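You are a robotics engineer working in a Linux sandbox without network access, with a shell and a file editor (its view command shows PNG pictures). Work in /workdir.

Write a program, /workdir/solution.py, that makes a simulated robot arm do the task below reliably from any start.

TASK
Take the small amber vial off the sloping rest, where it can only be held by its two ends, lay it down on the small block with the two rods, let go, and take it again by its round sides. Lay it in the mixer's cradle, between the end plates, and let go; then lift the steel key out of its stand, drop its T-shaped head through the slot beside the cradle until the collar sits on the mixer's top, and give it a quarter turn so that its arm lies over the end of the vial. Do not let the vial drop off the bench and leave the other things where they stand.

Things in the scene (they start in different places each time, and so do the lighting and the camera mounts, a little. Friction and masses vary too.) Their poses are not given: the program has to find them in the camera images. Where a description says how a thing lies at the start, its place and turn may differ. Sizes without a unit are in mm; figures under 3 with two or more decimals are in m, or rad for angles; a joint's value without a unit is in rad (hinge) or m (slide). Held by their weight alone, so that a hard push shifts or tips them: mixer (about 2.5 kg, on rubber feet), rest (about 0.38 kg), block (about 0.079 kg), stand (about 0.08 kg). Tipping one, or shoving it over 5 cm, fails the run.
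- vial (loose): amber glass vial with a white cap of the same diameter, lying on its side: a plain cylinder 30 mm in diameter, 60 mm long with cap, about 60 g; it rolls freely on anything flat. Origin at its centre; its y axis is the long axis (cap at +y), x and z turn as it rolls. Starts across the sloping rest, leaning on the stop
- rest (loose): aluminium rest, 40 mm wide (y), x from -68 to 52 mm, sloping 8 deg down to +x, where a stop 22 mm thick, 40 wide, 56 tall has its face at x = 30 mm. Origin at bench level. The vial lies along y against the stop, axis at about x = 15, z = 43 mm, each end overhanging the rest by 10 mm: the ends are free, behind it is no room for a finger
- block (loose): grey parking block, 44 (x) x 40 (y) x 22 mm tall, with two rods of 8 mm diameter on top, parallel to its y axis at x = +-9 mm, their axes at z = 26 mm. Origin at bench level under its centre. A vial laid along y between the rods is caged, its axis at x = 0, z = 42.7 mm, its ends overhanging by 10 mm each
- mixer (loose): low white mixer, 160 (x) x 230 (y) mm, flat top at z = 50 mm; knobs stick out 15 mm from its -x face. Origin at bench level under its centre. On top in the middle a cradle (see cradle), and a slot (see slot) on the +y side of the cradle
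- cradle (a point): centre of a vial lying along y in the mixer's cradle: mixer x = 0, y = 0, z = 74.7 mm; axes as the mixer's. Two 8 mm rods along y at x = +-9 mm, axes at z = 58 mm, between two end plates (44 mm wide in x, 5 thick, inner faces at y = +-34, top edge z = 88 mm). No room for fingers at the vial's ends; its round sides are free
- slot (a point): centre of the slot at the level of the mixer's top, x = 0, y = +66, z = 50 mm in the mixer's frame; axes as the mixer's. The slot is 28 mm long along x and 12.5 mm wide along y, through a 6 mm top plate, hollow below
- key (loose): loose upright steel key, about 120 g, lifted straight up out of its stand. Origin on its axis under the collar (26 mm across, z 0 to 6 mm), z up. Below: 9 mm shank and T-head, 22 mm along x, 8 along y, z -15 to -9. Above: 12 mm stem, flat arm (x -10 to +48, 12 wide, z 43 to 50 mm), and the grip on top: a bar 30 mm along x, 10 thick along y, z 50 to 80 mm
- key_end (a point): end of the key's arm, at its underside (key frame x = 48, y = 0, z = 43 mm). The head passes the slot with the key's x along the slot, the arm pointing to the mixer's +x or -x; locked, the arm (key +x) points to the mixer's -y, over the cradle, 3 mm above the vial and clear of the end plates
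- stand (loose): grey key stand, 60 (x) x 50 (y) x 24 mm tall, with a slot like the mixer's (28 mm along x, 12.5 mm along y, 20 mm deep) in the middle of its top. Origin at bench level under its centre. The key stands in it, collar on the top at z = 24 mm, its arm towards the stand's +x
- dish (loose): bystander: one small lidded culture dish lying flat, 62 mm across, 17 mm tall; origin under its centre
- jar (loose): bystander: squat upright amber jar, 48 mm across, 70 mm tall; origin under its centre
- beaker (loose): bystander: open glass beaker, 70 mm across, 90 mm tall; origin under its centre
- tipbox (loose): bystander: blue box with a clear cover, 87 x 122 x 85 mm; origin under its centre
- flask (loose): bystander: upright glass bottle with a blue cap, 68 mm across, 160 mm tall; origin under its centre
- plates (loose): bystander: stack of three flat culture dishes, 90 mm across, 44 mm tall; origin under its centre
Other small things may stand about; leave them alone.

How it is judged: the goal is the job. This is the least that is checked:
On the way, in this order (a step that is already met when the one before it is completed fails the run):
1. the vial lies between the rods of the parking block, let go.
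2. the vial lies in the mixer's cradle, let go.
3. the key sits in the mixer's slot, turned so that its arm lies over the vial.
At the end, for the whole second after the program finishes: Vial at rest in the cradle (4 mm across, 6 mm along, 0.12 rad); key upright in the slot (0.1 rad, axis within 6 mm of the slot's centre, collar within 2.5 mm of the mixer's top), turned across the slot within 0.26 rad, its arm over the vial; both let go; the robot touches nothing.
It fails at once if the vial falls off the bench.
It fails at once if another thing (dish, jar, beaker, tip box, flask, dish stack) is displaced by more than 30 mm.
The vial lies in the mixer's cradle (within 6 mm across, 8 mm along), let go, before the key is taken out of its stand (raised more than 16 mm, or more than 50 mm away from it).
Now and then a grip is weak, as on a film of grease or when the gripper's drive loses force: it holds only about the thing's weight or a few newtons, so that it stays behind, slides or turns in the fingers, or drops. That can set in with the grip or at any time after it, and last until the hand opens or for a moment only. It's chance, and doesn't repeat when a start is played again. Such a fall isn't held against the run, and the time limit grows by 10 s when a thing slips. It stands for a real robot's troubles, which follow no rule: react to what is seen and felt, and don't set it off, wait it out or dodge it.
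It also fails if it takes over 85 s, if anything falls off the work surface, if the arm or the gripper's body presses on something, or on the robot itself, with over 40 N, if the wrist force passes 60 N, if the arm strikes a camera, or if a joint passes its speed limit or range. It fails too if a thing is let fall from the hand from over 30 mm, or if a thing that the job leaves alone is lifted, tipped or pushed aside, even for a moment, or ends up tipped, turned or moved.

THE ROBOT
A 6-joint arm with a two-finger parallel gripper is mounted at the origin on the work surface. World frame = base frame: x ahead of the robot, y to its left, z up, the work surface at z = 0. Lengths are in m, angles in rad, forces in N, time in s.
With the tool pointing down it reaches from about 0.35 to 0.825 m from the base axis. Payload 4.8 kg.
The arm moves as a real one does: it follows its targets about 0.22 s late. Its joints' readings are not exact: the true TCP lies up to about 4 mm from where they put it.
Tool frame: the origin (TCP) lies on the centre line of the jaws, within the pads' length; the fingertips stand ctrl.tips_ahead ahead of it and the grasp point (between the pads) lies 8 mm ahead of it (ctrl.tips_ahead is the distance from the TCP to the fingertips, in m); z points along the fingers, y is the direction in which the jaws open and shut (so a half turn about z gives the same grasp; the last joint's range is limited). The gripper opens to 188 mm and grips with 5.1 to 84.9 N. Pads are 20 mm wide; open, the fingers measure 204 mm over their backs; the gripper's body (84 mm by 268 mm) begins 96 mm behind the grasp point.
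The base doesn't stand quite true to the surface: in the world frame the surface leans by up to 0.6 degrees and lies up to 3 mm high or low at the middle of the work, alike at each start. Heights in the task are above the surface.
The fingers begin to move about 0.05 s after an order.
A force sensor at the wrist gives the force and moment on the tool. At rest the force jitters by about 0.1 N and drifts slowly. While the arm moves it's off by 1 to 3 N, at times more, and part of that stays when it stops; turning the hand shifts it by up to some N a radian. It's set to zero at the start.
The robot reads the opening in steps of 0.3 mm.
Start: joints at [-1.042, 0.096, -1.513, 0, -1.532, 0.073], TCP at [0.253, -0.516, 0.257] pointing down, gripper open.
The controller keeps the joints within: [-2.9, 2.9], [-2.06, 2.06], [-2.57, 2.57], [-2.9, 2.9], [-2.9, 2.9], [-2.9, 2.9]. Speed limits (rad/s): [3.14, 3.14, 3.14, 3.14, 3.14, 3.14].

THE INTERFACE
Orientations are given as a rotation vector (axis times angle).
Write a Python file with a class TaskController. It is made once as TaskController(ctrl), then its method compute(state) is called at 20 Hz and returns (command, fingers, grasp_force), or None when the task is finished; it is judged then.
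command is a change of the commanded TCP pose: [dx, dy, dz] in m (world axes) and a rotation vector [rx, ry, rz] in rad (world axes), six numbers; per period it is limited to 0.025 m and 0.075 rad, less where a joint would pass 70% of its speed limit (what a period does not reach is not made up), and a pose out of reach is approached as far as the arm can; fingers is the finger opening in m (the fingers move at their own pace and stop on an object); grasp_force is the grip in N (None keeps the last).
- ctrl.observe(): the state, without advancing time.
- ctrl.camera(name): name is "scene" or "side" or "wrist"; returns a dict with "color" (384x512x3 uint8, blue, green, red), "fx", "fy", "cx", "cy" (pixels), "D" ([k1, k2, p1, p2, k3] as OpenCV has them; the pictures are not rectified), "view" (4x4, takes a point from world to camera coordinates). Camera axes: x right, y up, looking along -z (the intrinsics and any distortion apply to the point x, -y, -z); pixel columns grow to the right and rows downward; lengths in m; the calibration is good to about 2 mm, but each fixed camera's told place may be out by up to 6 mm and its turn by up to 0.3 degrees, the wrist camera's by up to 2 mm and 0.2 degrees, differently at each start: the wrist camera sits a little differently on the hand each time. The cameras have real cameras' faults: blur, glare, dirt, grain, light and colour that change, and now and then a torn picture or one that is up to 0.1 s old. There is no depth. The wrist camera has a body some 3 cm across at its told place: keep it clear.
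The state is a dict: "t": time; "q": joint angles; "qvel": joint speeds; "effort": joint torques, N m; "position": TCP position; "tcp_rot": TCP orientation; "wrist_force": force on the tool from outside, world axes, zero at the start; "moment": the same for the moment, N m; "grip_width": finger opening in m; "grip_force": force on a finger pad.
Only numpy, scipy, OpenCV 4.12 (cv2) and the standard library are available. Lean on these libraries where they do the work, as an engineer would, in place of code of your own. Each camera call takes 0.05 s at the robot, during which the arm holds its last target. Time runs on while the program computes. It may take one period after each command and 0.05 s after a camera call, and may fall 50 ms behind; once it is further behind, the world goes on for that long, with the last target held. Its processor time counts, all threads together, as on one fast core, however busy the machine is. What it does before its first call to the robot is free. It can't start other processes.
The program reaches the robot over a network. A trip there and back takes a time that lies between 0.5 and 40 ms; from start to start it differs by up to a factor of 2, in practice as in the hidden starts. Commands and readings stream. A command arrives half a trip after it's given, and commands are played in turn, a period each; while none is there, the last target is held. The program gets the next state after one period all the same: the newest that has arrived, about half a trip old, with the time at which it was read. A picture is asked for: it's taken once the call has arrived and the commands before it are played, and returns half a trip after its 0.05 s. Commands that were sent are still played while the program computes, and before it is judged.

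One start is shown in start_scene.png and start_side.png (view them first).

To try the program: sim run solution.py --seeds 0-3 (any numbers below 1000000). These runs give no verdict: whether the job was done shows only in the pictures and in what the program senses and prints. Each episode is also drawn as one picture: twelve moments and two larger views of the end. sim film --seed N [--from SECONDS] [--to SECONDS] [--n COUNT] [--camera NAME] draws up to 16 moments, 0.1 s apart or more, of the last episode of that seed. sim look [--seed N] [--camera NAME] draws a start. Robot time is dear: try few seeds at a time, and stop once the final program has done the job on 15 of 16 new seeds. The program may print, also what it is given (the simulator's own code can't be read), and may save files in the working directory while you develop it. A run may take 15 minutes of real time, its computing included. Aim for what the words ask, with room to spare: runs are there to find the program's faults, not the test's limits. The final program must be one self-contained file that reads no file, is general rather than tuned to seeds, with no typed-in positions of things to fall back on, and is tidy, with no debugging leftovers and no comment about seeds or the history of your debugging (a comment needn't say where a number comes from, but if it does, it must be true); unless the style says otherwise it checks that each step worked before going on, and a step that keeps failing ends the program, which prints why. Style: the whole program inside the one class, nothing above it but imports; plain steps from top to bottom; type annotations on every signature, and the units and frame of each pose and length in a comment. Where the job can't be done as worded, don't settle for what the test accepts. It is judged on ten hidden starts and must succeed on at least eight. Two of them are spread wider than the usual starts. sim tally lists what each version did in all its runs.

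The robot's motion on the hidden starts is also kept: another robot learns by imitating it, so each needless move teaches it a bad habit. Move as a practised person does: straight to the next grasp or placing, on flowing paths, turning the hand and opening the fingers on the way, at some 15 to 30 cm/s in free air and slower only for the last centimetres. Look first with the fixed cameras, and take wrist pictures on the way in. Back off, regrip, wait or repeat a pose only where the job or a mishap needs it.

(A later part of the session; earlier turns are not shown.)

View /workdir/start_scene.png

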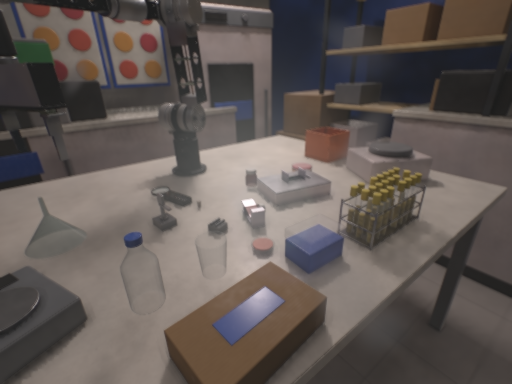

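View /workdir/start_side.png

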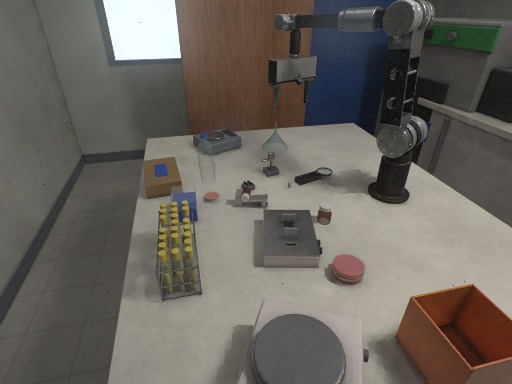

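```bash
cd /workdir; cat > dev/survey.py <<'E'
import numpy as np, cv2, pickle, time, os
from scipy.spatial.transform import Rotation as R
class TaskController:
    def __init__(s, ctrl):
        s.c=ctrl; s.g=s.run(); s.log=[]; s.pics=[]; s.f=0.188
    def compute(s, st):
        s.st=st
        try: cmd=next(s.g)
        except StopIteration:
            pickle.dump((s.log,s.pics),open('data/survey.pkl','wb')); return None
        s.log.append((st,s.p.copy(),s.r.as_rotvec(),s.f))
        return cmd,s.f,30
    def go(s,p,yaw,v=0.25):
        p0=s.p.copy();r0=s.r; r1=R.from_euler('z',yaw)*R.from_euler('x',np.pi)
        d=(r1*r0.inv()).as_rotvec(); n=int(max(np.linalg.norm(p-p0)/v,np.linalg.norm(d)/0.8,.3)*20*1.5)
        for k in range(1,n+1):
            u=k/n;u=u*u*(3-2*u)
            pn=p0+(p-p0)*u; rn=R.from_rotvec(d*u)*r0
            c=np.r_[pn-s.p,(rn*s.r.inv()).as_rotvec()]; s.p=pn;s.r=rn
            yield c
            if k==n//2: s.snap('mid')
        for k in range(12): yield np.zeros(6)
    def snap(s,tag,n='wrist'):
        a=s.c.observe();c=s.c.camera(n);s.pics.append((tag,c,a,s.c.observe()))
    def run(s):
        s.p=s.st['position'].copy(); s.r=R.from_rotvec(s.st['tcp_rot'])
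        s.snap('side','side');s.snap('scene','scene')
        for nm,p,yaw,f in [('rest',(.47,-.32,.22),0,.188),('rest',(.49,-.32,.11),0,.085),('rest',(.49,-.22,.12),-1.57,.085),('block',(.567,-.19,.12),0,.085),('block',(.567,-.19,.08),1.57,.06),('key',(.457,-.086,.2),0,.06),('key',(.457,-.086,.135),0,.04),('key',(.457,-.0,.15),-1.0,.04),('mix',(.54,.22,.25),0,.01),('mix',(.54,.22,.13),1.57,.03),('mix',(.54,.28,.15),0,.0)]:
            s.f=f
            yield from s.go(np.array(p),yaw)
            s.snap(nm)
E
sim run dev/survey.py --seeds 3-3; cat > dev/sv.py <<'E'
import pickle,cv2,numpy as np
from scipy.spatial.transform import Rotation as R
np.set_printoptions(precision=4,suppress=True,linewidth=200)
log,pics=pickle.load(open('data/survey.pkl','rb'))
ims=[p[1]['color'] for p in pics[2:] if p[0]!='mid']
ims=[cv2.resize(i,None,fx=1.5,fy=1.5,interpolation=cv2.INTER_CUBIC) for i in ims+ims[:1]]
cv2.imwrite('pics/a.png',np.vstack([np.hstack(ims[i:i+2]) for i in (0,2,4)]))
cv2.imwrite('pics/b.png',np.vstack([np.hstack(ims[i:i+2]) for i in (6,8,10)]))
for tag,c,a,b in pics[2:]:
    o=[]
    for st in (a,b):
        T=np.eye(4);T[:3,:3]=R.from_rotvec(st['tcp_rot']).as_matrix();T[:3,3]=st['position']
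        M=np.linalg.inv(T)@np.linalg.inv(c['view']);o.append(M[:3,3])
    print(tag,round(a['t'],3),round(b['t'],3),o,M[:3,2],b['grip_width'])
for i,(st,p,r,f) in enumerate(log):
    if i<62 or i%8==0: print(round(st['t'],3),p,(st['position']-p)*1000,(R.from_rotvec(st['tcp_rot'])*R.from_rotvec(r).inv()).as_rotvec(),st['wrist_force'].round(1),round(st['grip_width'],4))
E
python3 dev/sv.py
```

View /workdir/pics/a.png

View /workdir/pics/b.png

```text
seed 3: ran (33.68 s)
  peaks (forces smoothed over 0.04 s; joint_speed as a share of its limit): {'wrist_N': 2.61, 'joint_speed': 0.29}
seed 3 drawn, picture: /workdir/pics/film_9_3.png
1 run
mid 1.125 1.192 [array([ 0.0683, -0.0196, -0.1825]), array([ 0.0674, -0.0029, -0.1839])] [ 0.2175  0.0104 -0.976 ] 0.188042
rest 2.842 2.908 [array([ 0.0683, -0.0175, -0.1827]), array([ 0.0683, -0.0174, -0.1827])] [ 0.2173  0.0008 -0.9761] 0.188042
mid 3.208 3.275 [array([ 0.0685, -0.0175, -0.1815]), array([ 0.0667, -0.0175, -0.1923])] [ 0.2169  0.0003 -0.9762] 0.123914
rest 4.225 4.283 [array([ 0.0683, -0.0175, -0.1827]), array([ 0.0683, -0.0175, -0.1828])] [ 0.2174  0.0008 -0.9761] 0.084836
mid 5.733 5.8 [array([ 0.0682, -0.0174, -0.1828]), array([ 0.0691, -0.0183, -0.1824])] [ 0.2173 -0.0092 -0.9761] 0.084836
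rest 7.85 7.917 [array([ 0.0683, -0.0175, -0.1827]), array([ 0.0683, -0.0175, -0.1827])] [ 0.2173  0.0008 -0.9761] 0.084836
mid 9.367 9.425 [array([ 0.0685, -0.0113, -0.1827]), array([ 0.0683, -0.0058, -0.1827])] [ 0.2168  0.0219 -0.976 ] 0.084836
block 11.475 11.542 [array([ 0.0683, -0.0175, -0.1827]), array([ 0.0683, -0.0175, -0.1827])] [ 0.2175  0.0007 -0.9761] 0.084836
mid 12.992 13.05 [array([ 0.0682, -0.0179, -0.1825]), array([ 0.0689, -0.0148, -0.1837])] [ 0.2173  0.0091 -0.9761] 0.06012
block 15.1 15.167 [array([ 0.0683, -0.0175, -0.1827]), array([ 0.0683, -0.0175, -0.1827])] [ 0.2173  0.0008 -0.9761] 0.06012
mid 16.617 16.683 [array([ 0.0686, -0.0177, -0.1832]), array([ 0.0669, -0.0161, -0.1792])] [ 0.2173 -0.0092 -0.9761] 0.06012
key 18.733 18.792 [array([ 0.0683, -0.0175, -0.1827]), array([ 0.0683, -0.0175, -0.1827])] [ 0.2174  0.0009 -0.9761] 0.06012
mid 18.992 19.058 [array([ 0.0683, -0.0175, -0.1823]), array([ 0.0685, -0.0174, -0.1867])] [ 0.2199  0.001  -0.9755] 0.040748
key 19.908 19.975 [array([ 0.0683, -0.0175, -0.1827]), array([ 0.0683, -0.0175, -0.1828])] [ 0.2174  0.0008 -0.9761] 0.04008
mid 20.875 20.942 [array([ 0.0683, -0.0176, -0.1828]), array([ 0.0688, -0.0169, -0.1821])] [ 0.217  -0.0084 -0.9761] 0.04008
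key 22.492 22.558 [array([ 0.0683, -0.0175, -0.1827]), array([ 0.0683, -0.0175, -0.1826])] [ 0.2174  0.0006 -0.9761] 0.04008
mid 23.458 23.517 [array([ 0.0678, -0.0193, -0.1834]), array([ 0.0713, -0.0065, -0.1789])] [ 0.2174  0.0085 -0.9761] 0.01002
mix 25.067 25.133 [array([ 0.0683, -0.0175, -0.1827]), array([ 0.0683, -0.0175, -0.1827])] [ 0.2171  0.0008 -0.9761] 0.01002
mid 26.583 26.65 [array([ 0.0682, -0.0179, -0.1823]), array([ 0.0691, -0.0143, -0.1862])] [ 0.2173  0.0103 -0.9761] 0.03006
mix 28.7 28.758 [array([ 0.0683, -0.0175, -0.1827]), array([ 0.0683, -0.0175, -0.1827])] [ 0.2174  0.0008 -0.9761] 0.03006
mid 30.208 30.275 [array([ 0.066 , -0.0196, -0.1821]), array([ 0.0633, -0.0218, -0.1815])] [ 0.2159 -0.0197 -0.9762] 0.000334
mix 32.325 32.383 [array([ 0.0683, -0.0175, -0.1827]), array([ 0.0683, -0.0174, -0.1827])] [ 0.2174  0.0009 -0.9761] 0.000334
0.0 [ 0.2544 -0.5143  0.2511] [-0.3792 -0.3418  0.0548] [ 0.     0.    -0.002] [0. 0. 0.] 0.188
0.175 [ 0.2555 -0.5133  0.251 ] [-1.5672 -1.1289 -0.3359] [ 0.001   0.0004 -0.0077] [-0.3  0.3 -2.2] 0.188
0.225 [ 0.2573 -0.5117  0.2507] [-3.3604 -2.8431  0.0529] [ 0.0008  0.0003 -0.0171] [-0.1 -0.3 -2.2] 0.188
0.275 [ 0.2597 -0.5095  0.2504] [-5.8234 -5.1626  0.6182] [ 0.0005  0.0003 -0.0298] [-0.3  0.1 -0.9] 0.188
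0.325 [ 0.2628 -0.5067  0.2499] [-8.9638 -7.7514  0.653 ] [ 0.0013  0.0007 -0.0443] [-0.4 -0.2 -2.9] 0.188
0.375 [ 0.2665 -0.5034  0.2494] [-12.3515 -11.1452   1.6725] [ 0.0004  0.0005 -0.0601] [ 0.3 -0.7 -1.7] 0.188
0.425 [ 0.2707 -0.4996  0.2488] [-16.2924 -14.6331   2.9902] [-0.0007  0.0006 -0.0769] [-0.1  0.3 -2.9] 0.188
0.475 [ 0.2754 -0.4953  0.2481] [-20.0558 -18.4809   5.1722] [-0.0037  0.001  -0.0936] [-1.9 -1.9 -1.2] 0.188
0.525 [ 0.2806 -0.4907  0.2473] [-22.0514 -20.9575   7.1407] [-0.0051 -0.0003 -0.108 ] [ 0.  -0.5 -0.9] 0.188
0.575 [ 0.2863 -0.4856  0.2465] [-24.5431 -23.0925   8.2817] [-0.0053 -0.0004 -0.1211] [-1.  -0.4 -0.8] 0.188
0.625 [ 0.2923 -0.4802  0.2457] [-26.8764 -24.8047   8.9721] [-0.0046 -0.0002 -0.1332] [-0.5  0.1 -0.9] 0.188
0.675 [ 0.2987 -0.4744  0.2447] [-29.0912 -26.5525   9.6323] [-0.0043 -0.0001 -0.1447] [-0.3  0.5 -1.6] 0.188
0.725 [ 0.3054 -0.4684  0.2438] [-31.1246 -28.5655  10.1935] [-0.0051 -0.0001 -0.1554] [-0.4  0.3 -1.6] 0.188
0.775 [ 0.3123 -0.4621  0.2428] [-32.8946 -30.3666  10.6528] [-0.0055 -0.0004 -0.1651] [-0.7 -0.4 -2.1] 0.188
0.825 [ 0.3196 -0.4556  0.2417] [-34.5362 -31.9922  10.9683] [-0.0056 -0.0007 -0.1743] [-0.2  0.7 -2.4] 0.188
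0.875 [ 0.327  -0.4489  0.2407] [-36.0179 -33.4442  11.3174] [-0.0057 -0.0011 -0.1827] [ 0.4  0.4 -1.7] 0.188
0.925 [ 0.3346 -0.442   0.2396] [-37.3793 -34.766   11.6076] [-0.0057 -0.0014 -0.1902] [-0.5  0.1 -1.6] 0.188
0.975 [ 0.3423 -0.4351  0.2384] [-38.5899 -35.9011  11.7595] [-0.0055 -0.0016 -0.1967] [-0.1  0.3 -2.1] 0.188
1.025 [ 0.3502 -0.428   0.2373] [-39.5982 -36.9052  11.9688] [-0.0054 -0.0019 -0.2023] [-0.7  0.6 -1.5] 0.188
1.075 [ 0.358  -0.4209  0.2362] [-40.4428 -37.7009  12.0929] [-0.0053 -0.0022 -0.2068] [-0.5  0.  -2.1] 0.188
1.125 [ 0.3659 -0.4138  0.235 ] [-41.102  -38.3548  12.2299] [-0.0052 -0.0024 -0.2103] [-0.2  0.1 -2.3] 0.188
1.242 [ 0.3738 -0.4067  0.2339] [-31.7644 -29.9674  10.9501] [-0.0051 -0.0031 -0.1643] [-0.1  0.6 -1. ] 0.188
1.292 [ 0.3817 -0.3996  0.2328] [-32.4317 -30.6349  11.3225] [-0.005  -0.0034 -0.1715] [-0.4  0.1 -1.8] 0.188
1.342 [ 0.3894 -0.3927  0.2316] [-33.2648 -31.3854  11.6392] [-0.0045 -0.0041 -0.1787] [ 1.6  1.6 -0.9] 0.188
1.392 [ 0.397  -0.3858  0.2305] [-35.2901 -33.0835  11.8879] [-0.0046 -0.0039 -0.1867] [-0.7  0.4 -1.2] 0.188
1.442 [ 0.4044 -0.3791  0.2295] [-36.9905 -34.5031  11.9489] [-0.0044 -0.004  -0.1931] [ 0.2  0.4 -1.3] 0.188
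1.492 [ 0.4116 -0.3726  0.2284] [-38.1984 -35.5977  11.9801] [-0.0043 -0.0042 -0.1967] [-0.7  0.1 -2.5] 0.188
1.542 [ 0.4186 -0.3663  0.2274] [-38.8557 -36.169   12.0959] [-0.0043 -0.0046 -0.1979] [-1.  -1.3 -2.5] 0.188
1.592 [ 0.4253 -0.3603  0.2265] [-38.9181 -36.2795  12.4293] [-0.0049 -0.0051 -0.1965] [-1.9 -1.6 -0.8] 0.188
1.642 [ 0.4317 -0.3545  0.2255] [-37.8157 -35.2825  12.9845] [-0.0052 -0.0065 -0.1916] [-1.   0.3 -1.7] 0.188
1.692 [ 0.4377 -0.3491  0.2247] [-36.435  -34.0537  13.704 ] [-0.006  -0.0081 -0.1849] [ 0.3  0.8 -1.1] 0.188
1.742 [ 0.4433 -0.344   0.2238] [-34.9597 -32.6923  14.5279] [-0.0068 -0.0097 -0.1772] [ 0.1 -0.6 -0.2] 0.188
1.792 [ 0.4485 -0.3393  0.2231] [-33.395  -30.8954  14.3209] [-0.0066 -0.01   -0.1682] [-0.  -0.3 -1.2] 0.188
1.842 [ 0.4533 -0.3351  0.2224] [-31.6898 -28.7972  13.6106] [-0.006  -0.0096 -0.1579] [-0.6 -1.  -1.6] 0.188
1.892 [ 0.4575 -0.3313  0.2218] [-29.7869 -26.3865  12.8739] [-0.0054 -0.009  -0.1463] [-0.3 -0.3 -2.5] 0.188
1.942 [ 0.4611 -0.328   0.2213] [-27.7255 -23.6195  11.7705] [-0.0046 -0.008  -0.1334] [-0.1 -0.8 -1.8] 0.188
1.992 [ 0.4642 -0.3252  0.2208] [-25.3835 -20.4635  10.5728] [-0.0037 -0.0068 -0.1191] [-0.8  0.7 -1.8] 0.188
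2.042 [ 0.4667 -0.323   0.2205] [-22.5953 -17.0589   9.6193] [-0.0029 -0.0057 -0.1034] [-1.6  0.2 -1.9] 0.188
2.092 [ 0.4685 -0.3213  0.2202] [-19.0118 -13.5541   9.1505] [-0.0026 -0.0055 -0.0865] [-0.8  0.5 -1.3] 0.188
2.142 [ 0.4696 -0.3203  0.2201] [-15.7371 -11.3667   8.7126] [-0.003  -0.006  -0.0695] [-0.9 -0.  -1.5] 0.188
2.192 [ 0.47 -0.32  0.22] [-12.5994  -9.3201   8.2387] [-0.0033 -0.0063 -0.0531] [-0.9  0.5 -2.1] 0.188
2.242 [ 0.47 -0.32  0.22] [-9.2992 -6.8586  7.704 ] [-0.0033 -0.0066 -0.0379] [-0.3  0.8 -1.7] 0.188
2.292 [ 0.47 -0.32  0.22] [-6.8775 -5.177   7.2431] [-0.0034 -0.0067 -0.0262] [-0.6  0.3 -1.6] 0.188
2.342 [ 0.47 -0.32  0.22] [-5.0392 -3.9491  6.9206] [-0.0035 -0.0068 -0.0176] [-0.7  0.5 -2. ] 0.188
2.392 [ 0.47 -0.32  0.22] [-3.7442 -3.0996  6.6837] [-0.0035 -0.0068 -0.0115] [-1.1  0.3 -1.2] 0.188
2.442 [ 0.47 -0.32  0.22] [-2.8896 -2.5724  6.4705] [-0.0035 -0.0068 -0.0073] [-1.  -0.2 -1.6] 0.188
2.492 [ 0.47 -0.32  0.22] [-2.3226 -2.2856  6.3718] [-0.0036 -0.0068 -0.0046] [-1.2  0.1 -1.9] 0.188
2.542 [ 0.47 -0.32  0.22] [-1.9194 -2.1649  6.3594] [-0.0037 -0.007  -0.0029] [-1.1  0.2 -1.8] 0.188
2.592 [ 0.47 -0.32  0.22] [-1.6439 -1.972   6.2568] [-0.0037 -0.0069 -0.0017] [-1.   0.1 -1.9] 0.188
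2.642 [ 0.47 -0.32  0.22] [-1.4808 -1.9221  6.2337] [-0.0037 -0.007  -0.0009] [-0.9  0.1 -1.6] 0.188
2.692 [ 0.47 -0.32  0.22] [-1.3429 -1.8757  6.2705] [-0.0037 -0.0071 -0.0005] [-0.9  0.1 -1.9] 0.188
2.742 [ 0.47 -0.32  0.22] [-1.2301 -1.8362  6.2742] [-0.0038 -0.0071 -0.0002] [-1.   0.1 -1.9] 0.188
2.792 [ 0.47 -0.32  0.22] [-1.1781 -1.8129  6.2477] [-0.0038 -0.0071 -0.    ] [-0.9 -0.2 -1.9] 0.188
2.842 [ 0.4703 -0.32    0.2181] [-1.4557 -1.7944  8.1113] [-0.0038 -0.0072  0.0001] [-1.2  0.2 -1.6] 0.188
2.958 [ 0.4713 -0.32    0.213 ] [-2.2779 -1.6933 13.2583] [-0.0038 -0.0072  0.0005] [-1.  -0.1 -1.4] 0.188
3.008 [ 0.4727 -0.32    0.2051] [-3.5835 -1.73   21.0962] [-0.004  -0.0074  0.0005] [-1.2 -0.  -1.8] 0.184
3.058 [ 0.4745 -0.32    0.1952] [-5.0656 -1.8068 30.7967] [-0.0042 -0.0078  0.0007] [-1.3  0.2 -1.5] 0.1747
3.108 [ 0.4766 -0.32    0.1837] [-6.5771 -1.9081 41.5963] [-0.0044 -0.0081  0.001 ] [-1.3  0.4 -1.6] 0.1637
3.158 [ 0.4788 -0.32    0.1713] [-8.0206 -2.1359 51.8532] [-0.0051 -0.0084  0.0018] [-1.4  0.2  0. ] 0.152
3.208 [ 0.4812 -0.32    0.1587] [-9.3188 -2.28   59.2194] [-0.0054 -0.0082  0.0016] [-1.5 -0.3 -0.4] 0.1399
3.325 [ 0.4834 -0.32    0.1463] [-8.7689 -1.9112 52.2621] [-0.0039 -0.0063  0.0013] [-0.6 -0.  -2.6] 0.1119
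3.375 [ 0.4855 -0.32    0.1348] [-9.8084 -1.8582 56.4987] [-0.0038 -0.0058  0.0012] [-1.5  0.1 -1.3] 0.0999
3.525 [ 0.4897 -0.32    0.1119] [-8.8969 -1.9923 53.2376] [-0.0041 -0.0065  0.0012] [-1.2  0.3 -1.8] 0.0855
3.925 [ 0.49 -0.32  0.11] [-1.4253 -1.7625  9.5901] [-0.0042 -0.0067  0.0009] [-0.6  0.5 -1.6] 0.0848
4.383 [ 0.49   -0.3192  0.1101] [-0.94   -2.5368  6.41  ] [-0.0045 -0.0071  0.0128] [-1.   0.1 -1.6] 0.0848
4.783 [ 0.49   -0.3106  0.1109] [-1.3475 -7.5961  3.1071] [-0.0023 -0.0032  0.0982] [-0.7 -0.4 -1.8] 0.0848
5.183 [ 0.49   -0.2948  0.1125] [ -1.1185 -11.636    2.0572] [-0.0019 -0.0024  0.1696] [-0.9 -0.1 -1.8] 0.0848
5.583 [ 0.49   -0.2752  0.1145] [ -0.5655 -14.2995   1.959 ] [-0.0041 -0.002   0.2069] [-0.4  0.1 -1.8] 0.0848
6.05 [ 0.49   -0.2547  0.1165] [  0.0232 -14.1119   2.1222] [-0.006  -0.0011  0.1941] [-0.5 -0.3 -1.2] 0.0848
6.45 [ 0.49   -0.2366  0.1183] [  0.0742 -13.1249   2.3246] [-0.006   0.0012  0.1798] [-0.  -0.3 -1.6] 0.0848
6.85 [ 0.49   -0.224   0.1196] [ 0.0914 -9.2464  2.7752] [-0.0055  0.003   0.1197] [-0.  -0.1 -2.1] 0.0848
7.25 [ 0.49 -0.22  0.12] [-0.054  -3.2912  3.4865] [-0.0052  0.0042  0.0284] [ 0.6 -0.3 -2.1] 0.0848
7.65 [ 0.49 -0.22  0.12] [-0.7307 -1.6634  5.9872] [-0.007   0.0038  0.0009] [ 0.3 -0.6 -1.7] 0.0848
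8.117 [ 0.4916 -0.2194  0.12  ] [-2.4765 -2.1879  6.242 ] [-0.0073  0.0039 -0.0312] [ 0.3 -0.8 -1.8] 0.0848
8.517 [ 0.4999 -0.2162  0.12  ] [-8.178  -3.3313  6.5076] [-0.0076  0.0029 -0.1181] [ 0.6 -0.3 -1.4] 0.0848
8.917 [ 0.513 -0.211  0.12 ] [-11.474   -4.5287   6.4425] [-0.0079  0.0018 -0.1817] [ 0.1 -0.5 -1.8] 0.0848
9.317 [ 0.5285 -0.205   0.12  ] [-13.1242  -5.3034   6.5141] [-0.0083 -0.0003 -0.2099] [-0.4 -0.6 -1.8] 0.0848
9.775 [ 0.544 -0.199  0.12 ] [-12.6059  -5.637    6.5637] [-0.0089 -0.0031 -0.1968] [-0.6  0.3 -1.4] 0.0848
10.175 [ 0.5571 -0.1938  0.12  ] [-11.0047  -5.7075   6.6747] [-0.0092 -0.0053 -0.1654] [-1.   0.3 -1.7] 0.0848
10.575 [ 0.5654 -0.1906  0.12  ] [-7.7285 -4.846   6.7351] [-0.0091 -0.006  -0.0964] [-1.   0.4 -2. ] 0.0848
10.975 [ 0.567 -0.19   0.12 ] [-2.4978 -2.43    6.498 ] [-0.006  -0.0068 -0.0122] [-0.7  0.  -1.8] 0.0848
11.375 [ 0.567 -0.19   0.12 ] [-1.0368 -1.7145  6.2684] [-0.0043 -0.0071  0.0008] [-1.1  0.3 -1.8] 0.0848
11.842 [ 0.567  -0.19    0.1184] [-0.9327 -1.5795  7.7603] [-0.0037 -0.0071 -0.0518] [-1.1  0.4 -2.1] 0.0605
12.242 [ 0.567  -0.19    0.1134] [-0.0286 -1.4971 11.5465] [-0.0027 -0.0086 -0.1362] [-1.2  0.1 -1.3] 0.0601
12.642 [ 0.567  -0.19    0.1061] [ 1.4685 -1.1533 14.271 ] [-0.0009 -0.0115 -0.1908] [-0.8 -0.4 -1.5] 0.0601
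13.1 [ 0.567  -0.19    0.0979] [ 1.7752 -0.276  13.751 ] [ 0.0017 -0.0111 -0.1707] [-1.5 -0.4 -1.7] 0.0601
13.5 [ 0.567  -0.19    0.0901] [ 2.0272  0.2958 14.4875] [ 0.0039 -0.0102 -0.1975] [-1.1  0.1 -1.9] 0.0601
13.9 [ 0.567  -0.19    0.0838] [ 2.2295  0.8347 13.3557] [ 0.0055 -0.0087 -0.1551] [-1.7 -0.9 -1.9] 0.0601
14.3 [ 0.567  -0.19    0.0803] [ 2.2906  0.8283 11.3882] [ 0.0062 -0.0076 -0.0779] [-1.4 -0.9 -1.6] 0.0601
14.7 [ 0.567 -0.19   0.08 ] [ 0.1576 -0.7671  7.4352] [ 0.0067 -0.005  -0.0051] [-1.7 -0.8 -1.6] 0.0601
15.1 [ 0.5669 -0.1899  0.0801] [-0.7471 -1.6662  6.2399] [ 0.0074 -0.0041  0.0016] [-1.6 -1.2 -1.5] 0.0601
15.567 [ 0.5599 -0.1833  0.0878] [ 3.9317 -7.6918 -2.8989] [ 0.0081 -0.0017  0.0743] [-1.5 -1.  -2.3] 0.0601
15.967 [ 0.5442 -0.1684  0.1049] [  9.8264 -14.5505  -7.1005] [ 0.0066 -0.0064  0.1498] [-1.3 -1.5 -2.2] 0.0601
16.367 [ 0.5233 -0.1487  0.1277] [ 13.3905 -17.1398 -10.4835] [ 0.006  -0.0084  0.1951] [-1.8 -0.8 -1.5] 0.0601
16.833 [ 0.5007 -0.1273  0.1523] [ 12.2544 -15.2805  -9.2551] [ 0.0055 -0.0088  0.176 ] [-0.9  0.1 -2.4] 0.0601
17.233 [ 0.4798 -0.1076  0.1751] [ 12.9183 -15.6066  -9.5703] [ 0.0031 -0.0091  0.1831] [-1.  -0.6 -2.1] 0.0601
17.633 [ 0.4641 -0.0927  0.1922] [  9.4278 -12.098   -5.4378] [ 0.0011 -0.009   0.1323] [-0.9 -0.2 -1.7] 0.0601
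18.033 [ 0.4571 -0.0861  0.1999] [ 3.4148 -6.3534  1.1699] [ 0.0001 -0.0085  0.0469] [-1.  -0.1 -1.3] 0.0601
18.433 [ 0.457 -0.086  0.2  ] [-0.6276 -2.1039  5.8381] [-0.003  -0.0074  0.0007] [-0.8  0.2 -1.6] 0.0601
18.892 [ 0.457  -0.086   0.1831] [-0.953  -1.572  23.0049] [-0.004  -0.007   0.0004] [-0.5  0.1 -1.5] 0.0561
19.358 [ 0.457 -0.086  0.135] [-0.9417 -1.5435 26.4354] [-0.004  -0.0076  0.0007] [-1.1 -0.5 -2.3] 0.0401
19.758 [ 0.457 -0.086  0.135] [-0.7958 -1.5658  7.2811] [-0.004  -0.0074  0.0006] [-0.7  0.1 -1.8] 0.0401
20.225 [ 0.457  -0.0799  0.1361] [-0.8508 -7.1362  5.2379] [-0.0043 -0.007   0.062 ] [-0.9  0.4 -1.6] 0.0401
20.625 [ 0.457  -0.0584  0.1398] [ -0.2454 -16.6634   1.0262] [-0.0052 -0.0039  0.1744] [-0.8  0.1 -2.4] 0.0401
21.092 [ 0.457  -0.0309  0.1446] [ -0.1616 -17.5677   0.7795] [-0.0068 -0.0018  0.1878] [-0.9 -0.4 -2. ] 0.0401
21.492 [ 0.457  -0.0081  0.1486] [ -1.5129 -16.1644  -0.4793] [-0.0076  0.0031  0.1712] [ 0.1  0.8 -1.3] 0.0401
21.892 [0.457 0.    0.15 ] [-3.3514 -5.926  -0.6448] [-0.0085  0.0082  0.0517] [ 0.3  0.1 -1.8] 0.0401
22.292 [0.457 0.    0.15 ] [-1.3614 -1.7439  4.8953] [-0.0081  0.0012  0.0029] [-0.3  0.1 -1.4] 0.0401
22.758 [0.4611 0.011  0.155 ] [ -4.807  -12.2266   1.72  ] [-0.0086 -0.001  -0.0472] [ 0.2  0.1 -1.9] 0.0167
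23.158 [0.4805 0.0624 0.1784] [-14.0036 -38.701   -8.9274] [-0.0083 -0.0043 -0.1638] [ 0.1 -0.6 -1.9] 0.01
23.617 [0.5069 0.1322 0.2101] [-13.9825 -40.7324 -10.939 ] [-0.006  -0.0096 -0.1775] [ 0.   0.8 -1.4] 0.01
24.017 [0.53   0.1936 0.238 ] [-14.8855 -41.3925 -10.8241] [-0.0061 -0.0083 -0.176 ] [ 0.2  1.  -1.6] 0.01
24.417 [0.54 0.22 0.25] [ -5.5996 -16.5001   0.1686] [-0.0052 -0.0099 -0.0631] [-1.1  0.6 -1.6] 0.01
24.817 [0.54 0.22 0.25] [-0.5361 -1.867   5.9667] [-0.0037 -0.0095 -0.0014] [-1.   0.3 -1.6] 0.01
25.283 [0.54   0.22   0.2484] [-0.7708 -1.6963  7.8742] [-0.0039 -0.0075 -0.02  ] [-1.   0.3 -2. ] 0.0227
25.683 [0.54   0.22   0.2367] [-0.2248 -1.2899 16.7863] [-0.0023 -0.0094 -0.1075] [-1.  -0.2 -1.5] 0.0301
26.083 [0.54  0.22  0.217] [-0.4752 -0.9465 21.6043] [-0.0006 -0.0093 -0.1741] [-1.8  0.7 -2.3] 0.0301
26.483 [0.54   0.22   0.1931] [-0.6603 -0.292  24.2358] [ 0.0018 -0.0092 -0.2047] [-1.  -0.4 -1.8] 0.0301
26.95 [0.54   0.22   0.1687] [-0.875   0.5943 23.7369] [ 0.0044 -0.0086 -0.1947] [-1.2 -0.2 -2. ] 0.0301
27.35 [0.54   0.22   0.1476] [-1.2357  1.403  21.8216] [ 0.0061 -0.0069 -0.1707] [-1.7  0.  -1.4] 0.0301
27.75 [0.54   0.22   0.1336] [-1.2632  1.5736 16.8841] [ 0.0072 -0.0056 -0.1061] [-1.9 -1.  -1.5] 0.0301
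28.15 [0.54 0.22 0.13] [-1.1935  0.8649  9.2709] [ 0.0075 -0.0048 -0.0168] [-1.1 -0.9 -2.1] 0.0301
28.55 [0.54 0.22 0.13] [-0.8876 -1.4427  6.5046] [ 0.0072 -0.0041  0.0005] [-1.4 -0.7 -1.6] 0.0301
29.008 [0.54   0.2218 0.1306] [-0.8853 -3.4788  5.6189] [ 0.007  -0.004   0.0425] [-1.3 -0.8 -1.7] 0.0023
29.408 [0.54   0.2288 0.1329] [-1.4637 -9.6029  1.9986] [ 0.006  -0.0023  0.1241] [-1.1 -1.1 -1.1] 0.0003
29.808 [0.54   0.2393 0.1364] [ -1.7879 -11.5606   0.7562] [ 0.0062 -0.0028  0.1819] [-1.6 -0.9 -2.1] 0.0003
30.208 [0.54   0.2516 0.1405] [ -2.0064 -12.0306   0.3433] [ 0.0056 -0.0033  0.2043] [-1.5 -0.9 -1.6] 0.0003
30.675 [0.54   0.2635 0.1445] [ -1.9596 -11.6755   0.4428] [ 0.0029 -0.0037  0.1908] [-1.2 -0.1 -1.5] 0.0003
31.075 [0.54   0.2734 0.1478] [ -1.884  -10.2845   0.8513] [ 0.0006 -0.0033  0.1553] [-0.5 -0.2 -1.4] 0.0003
31.475 [0.54   0.2792 0.1497] [-1.8726 -7.5307  1.7449] [-0.0011 -0.0026  0.0823] [-1.1  0.3 -1.9] 0.0003
31.875 [0.54 0.28 0.15] [-1.1807 -3.3393  4.6319] [-0.0031 -0.005   0.0058] [-0.7  0.5 -1.8] 0.0003
32.275 [0.54 0.28 0.15] [-0.9997 -1.565   6.1067] [-0.0038 -0.007   0.0003] [-1.1  0.1 -1.7] 0.0003
```

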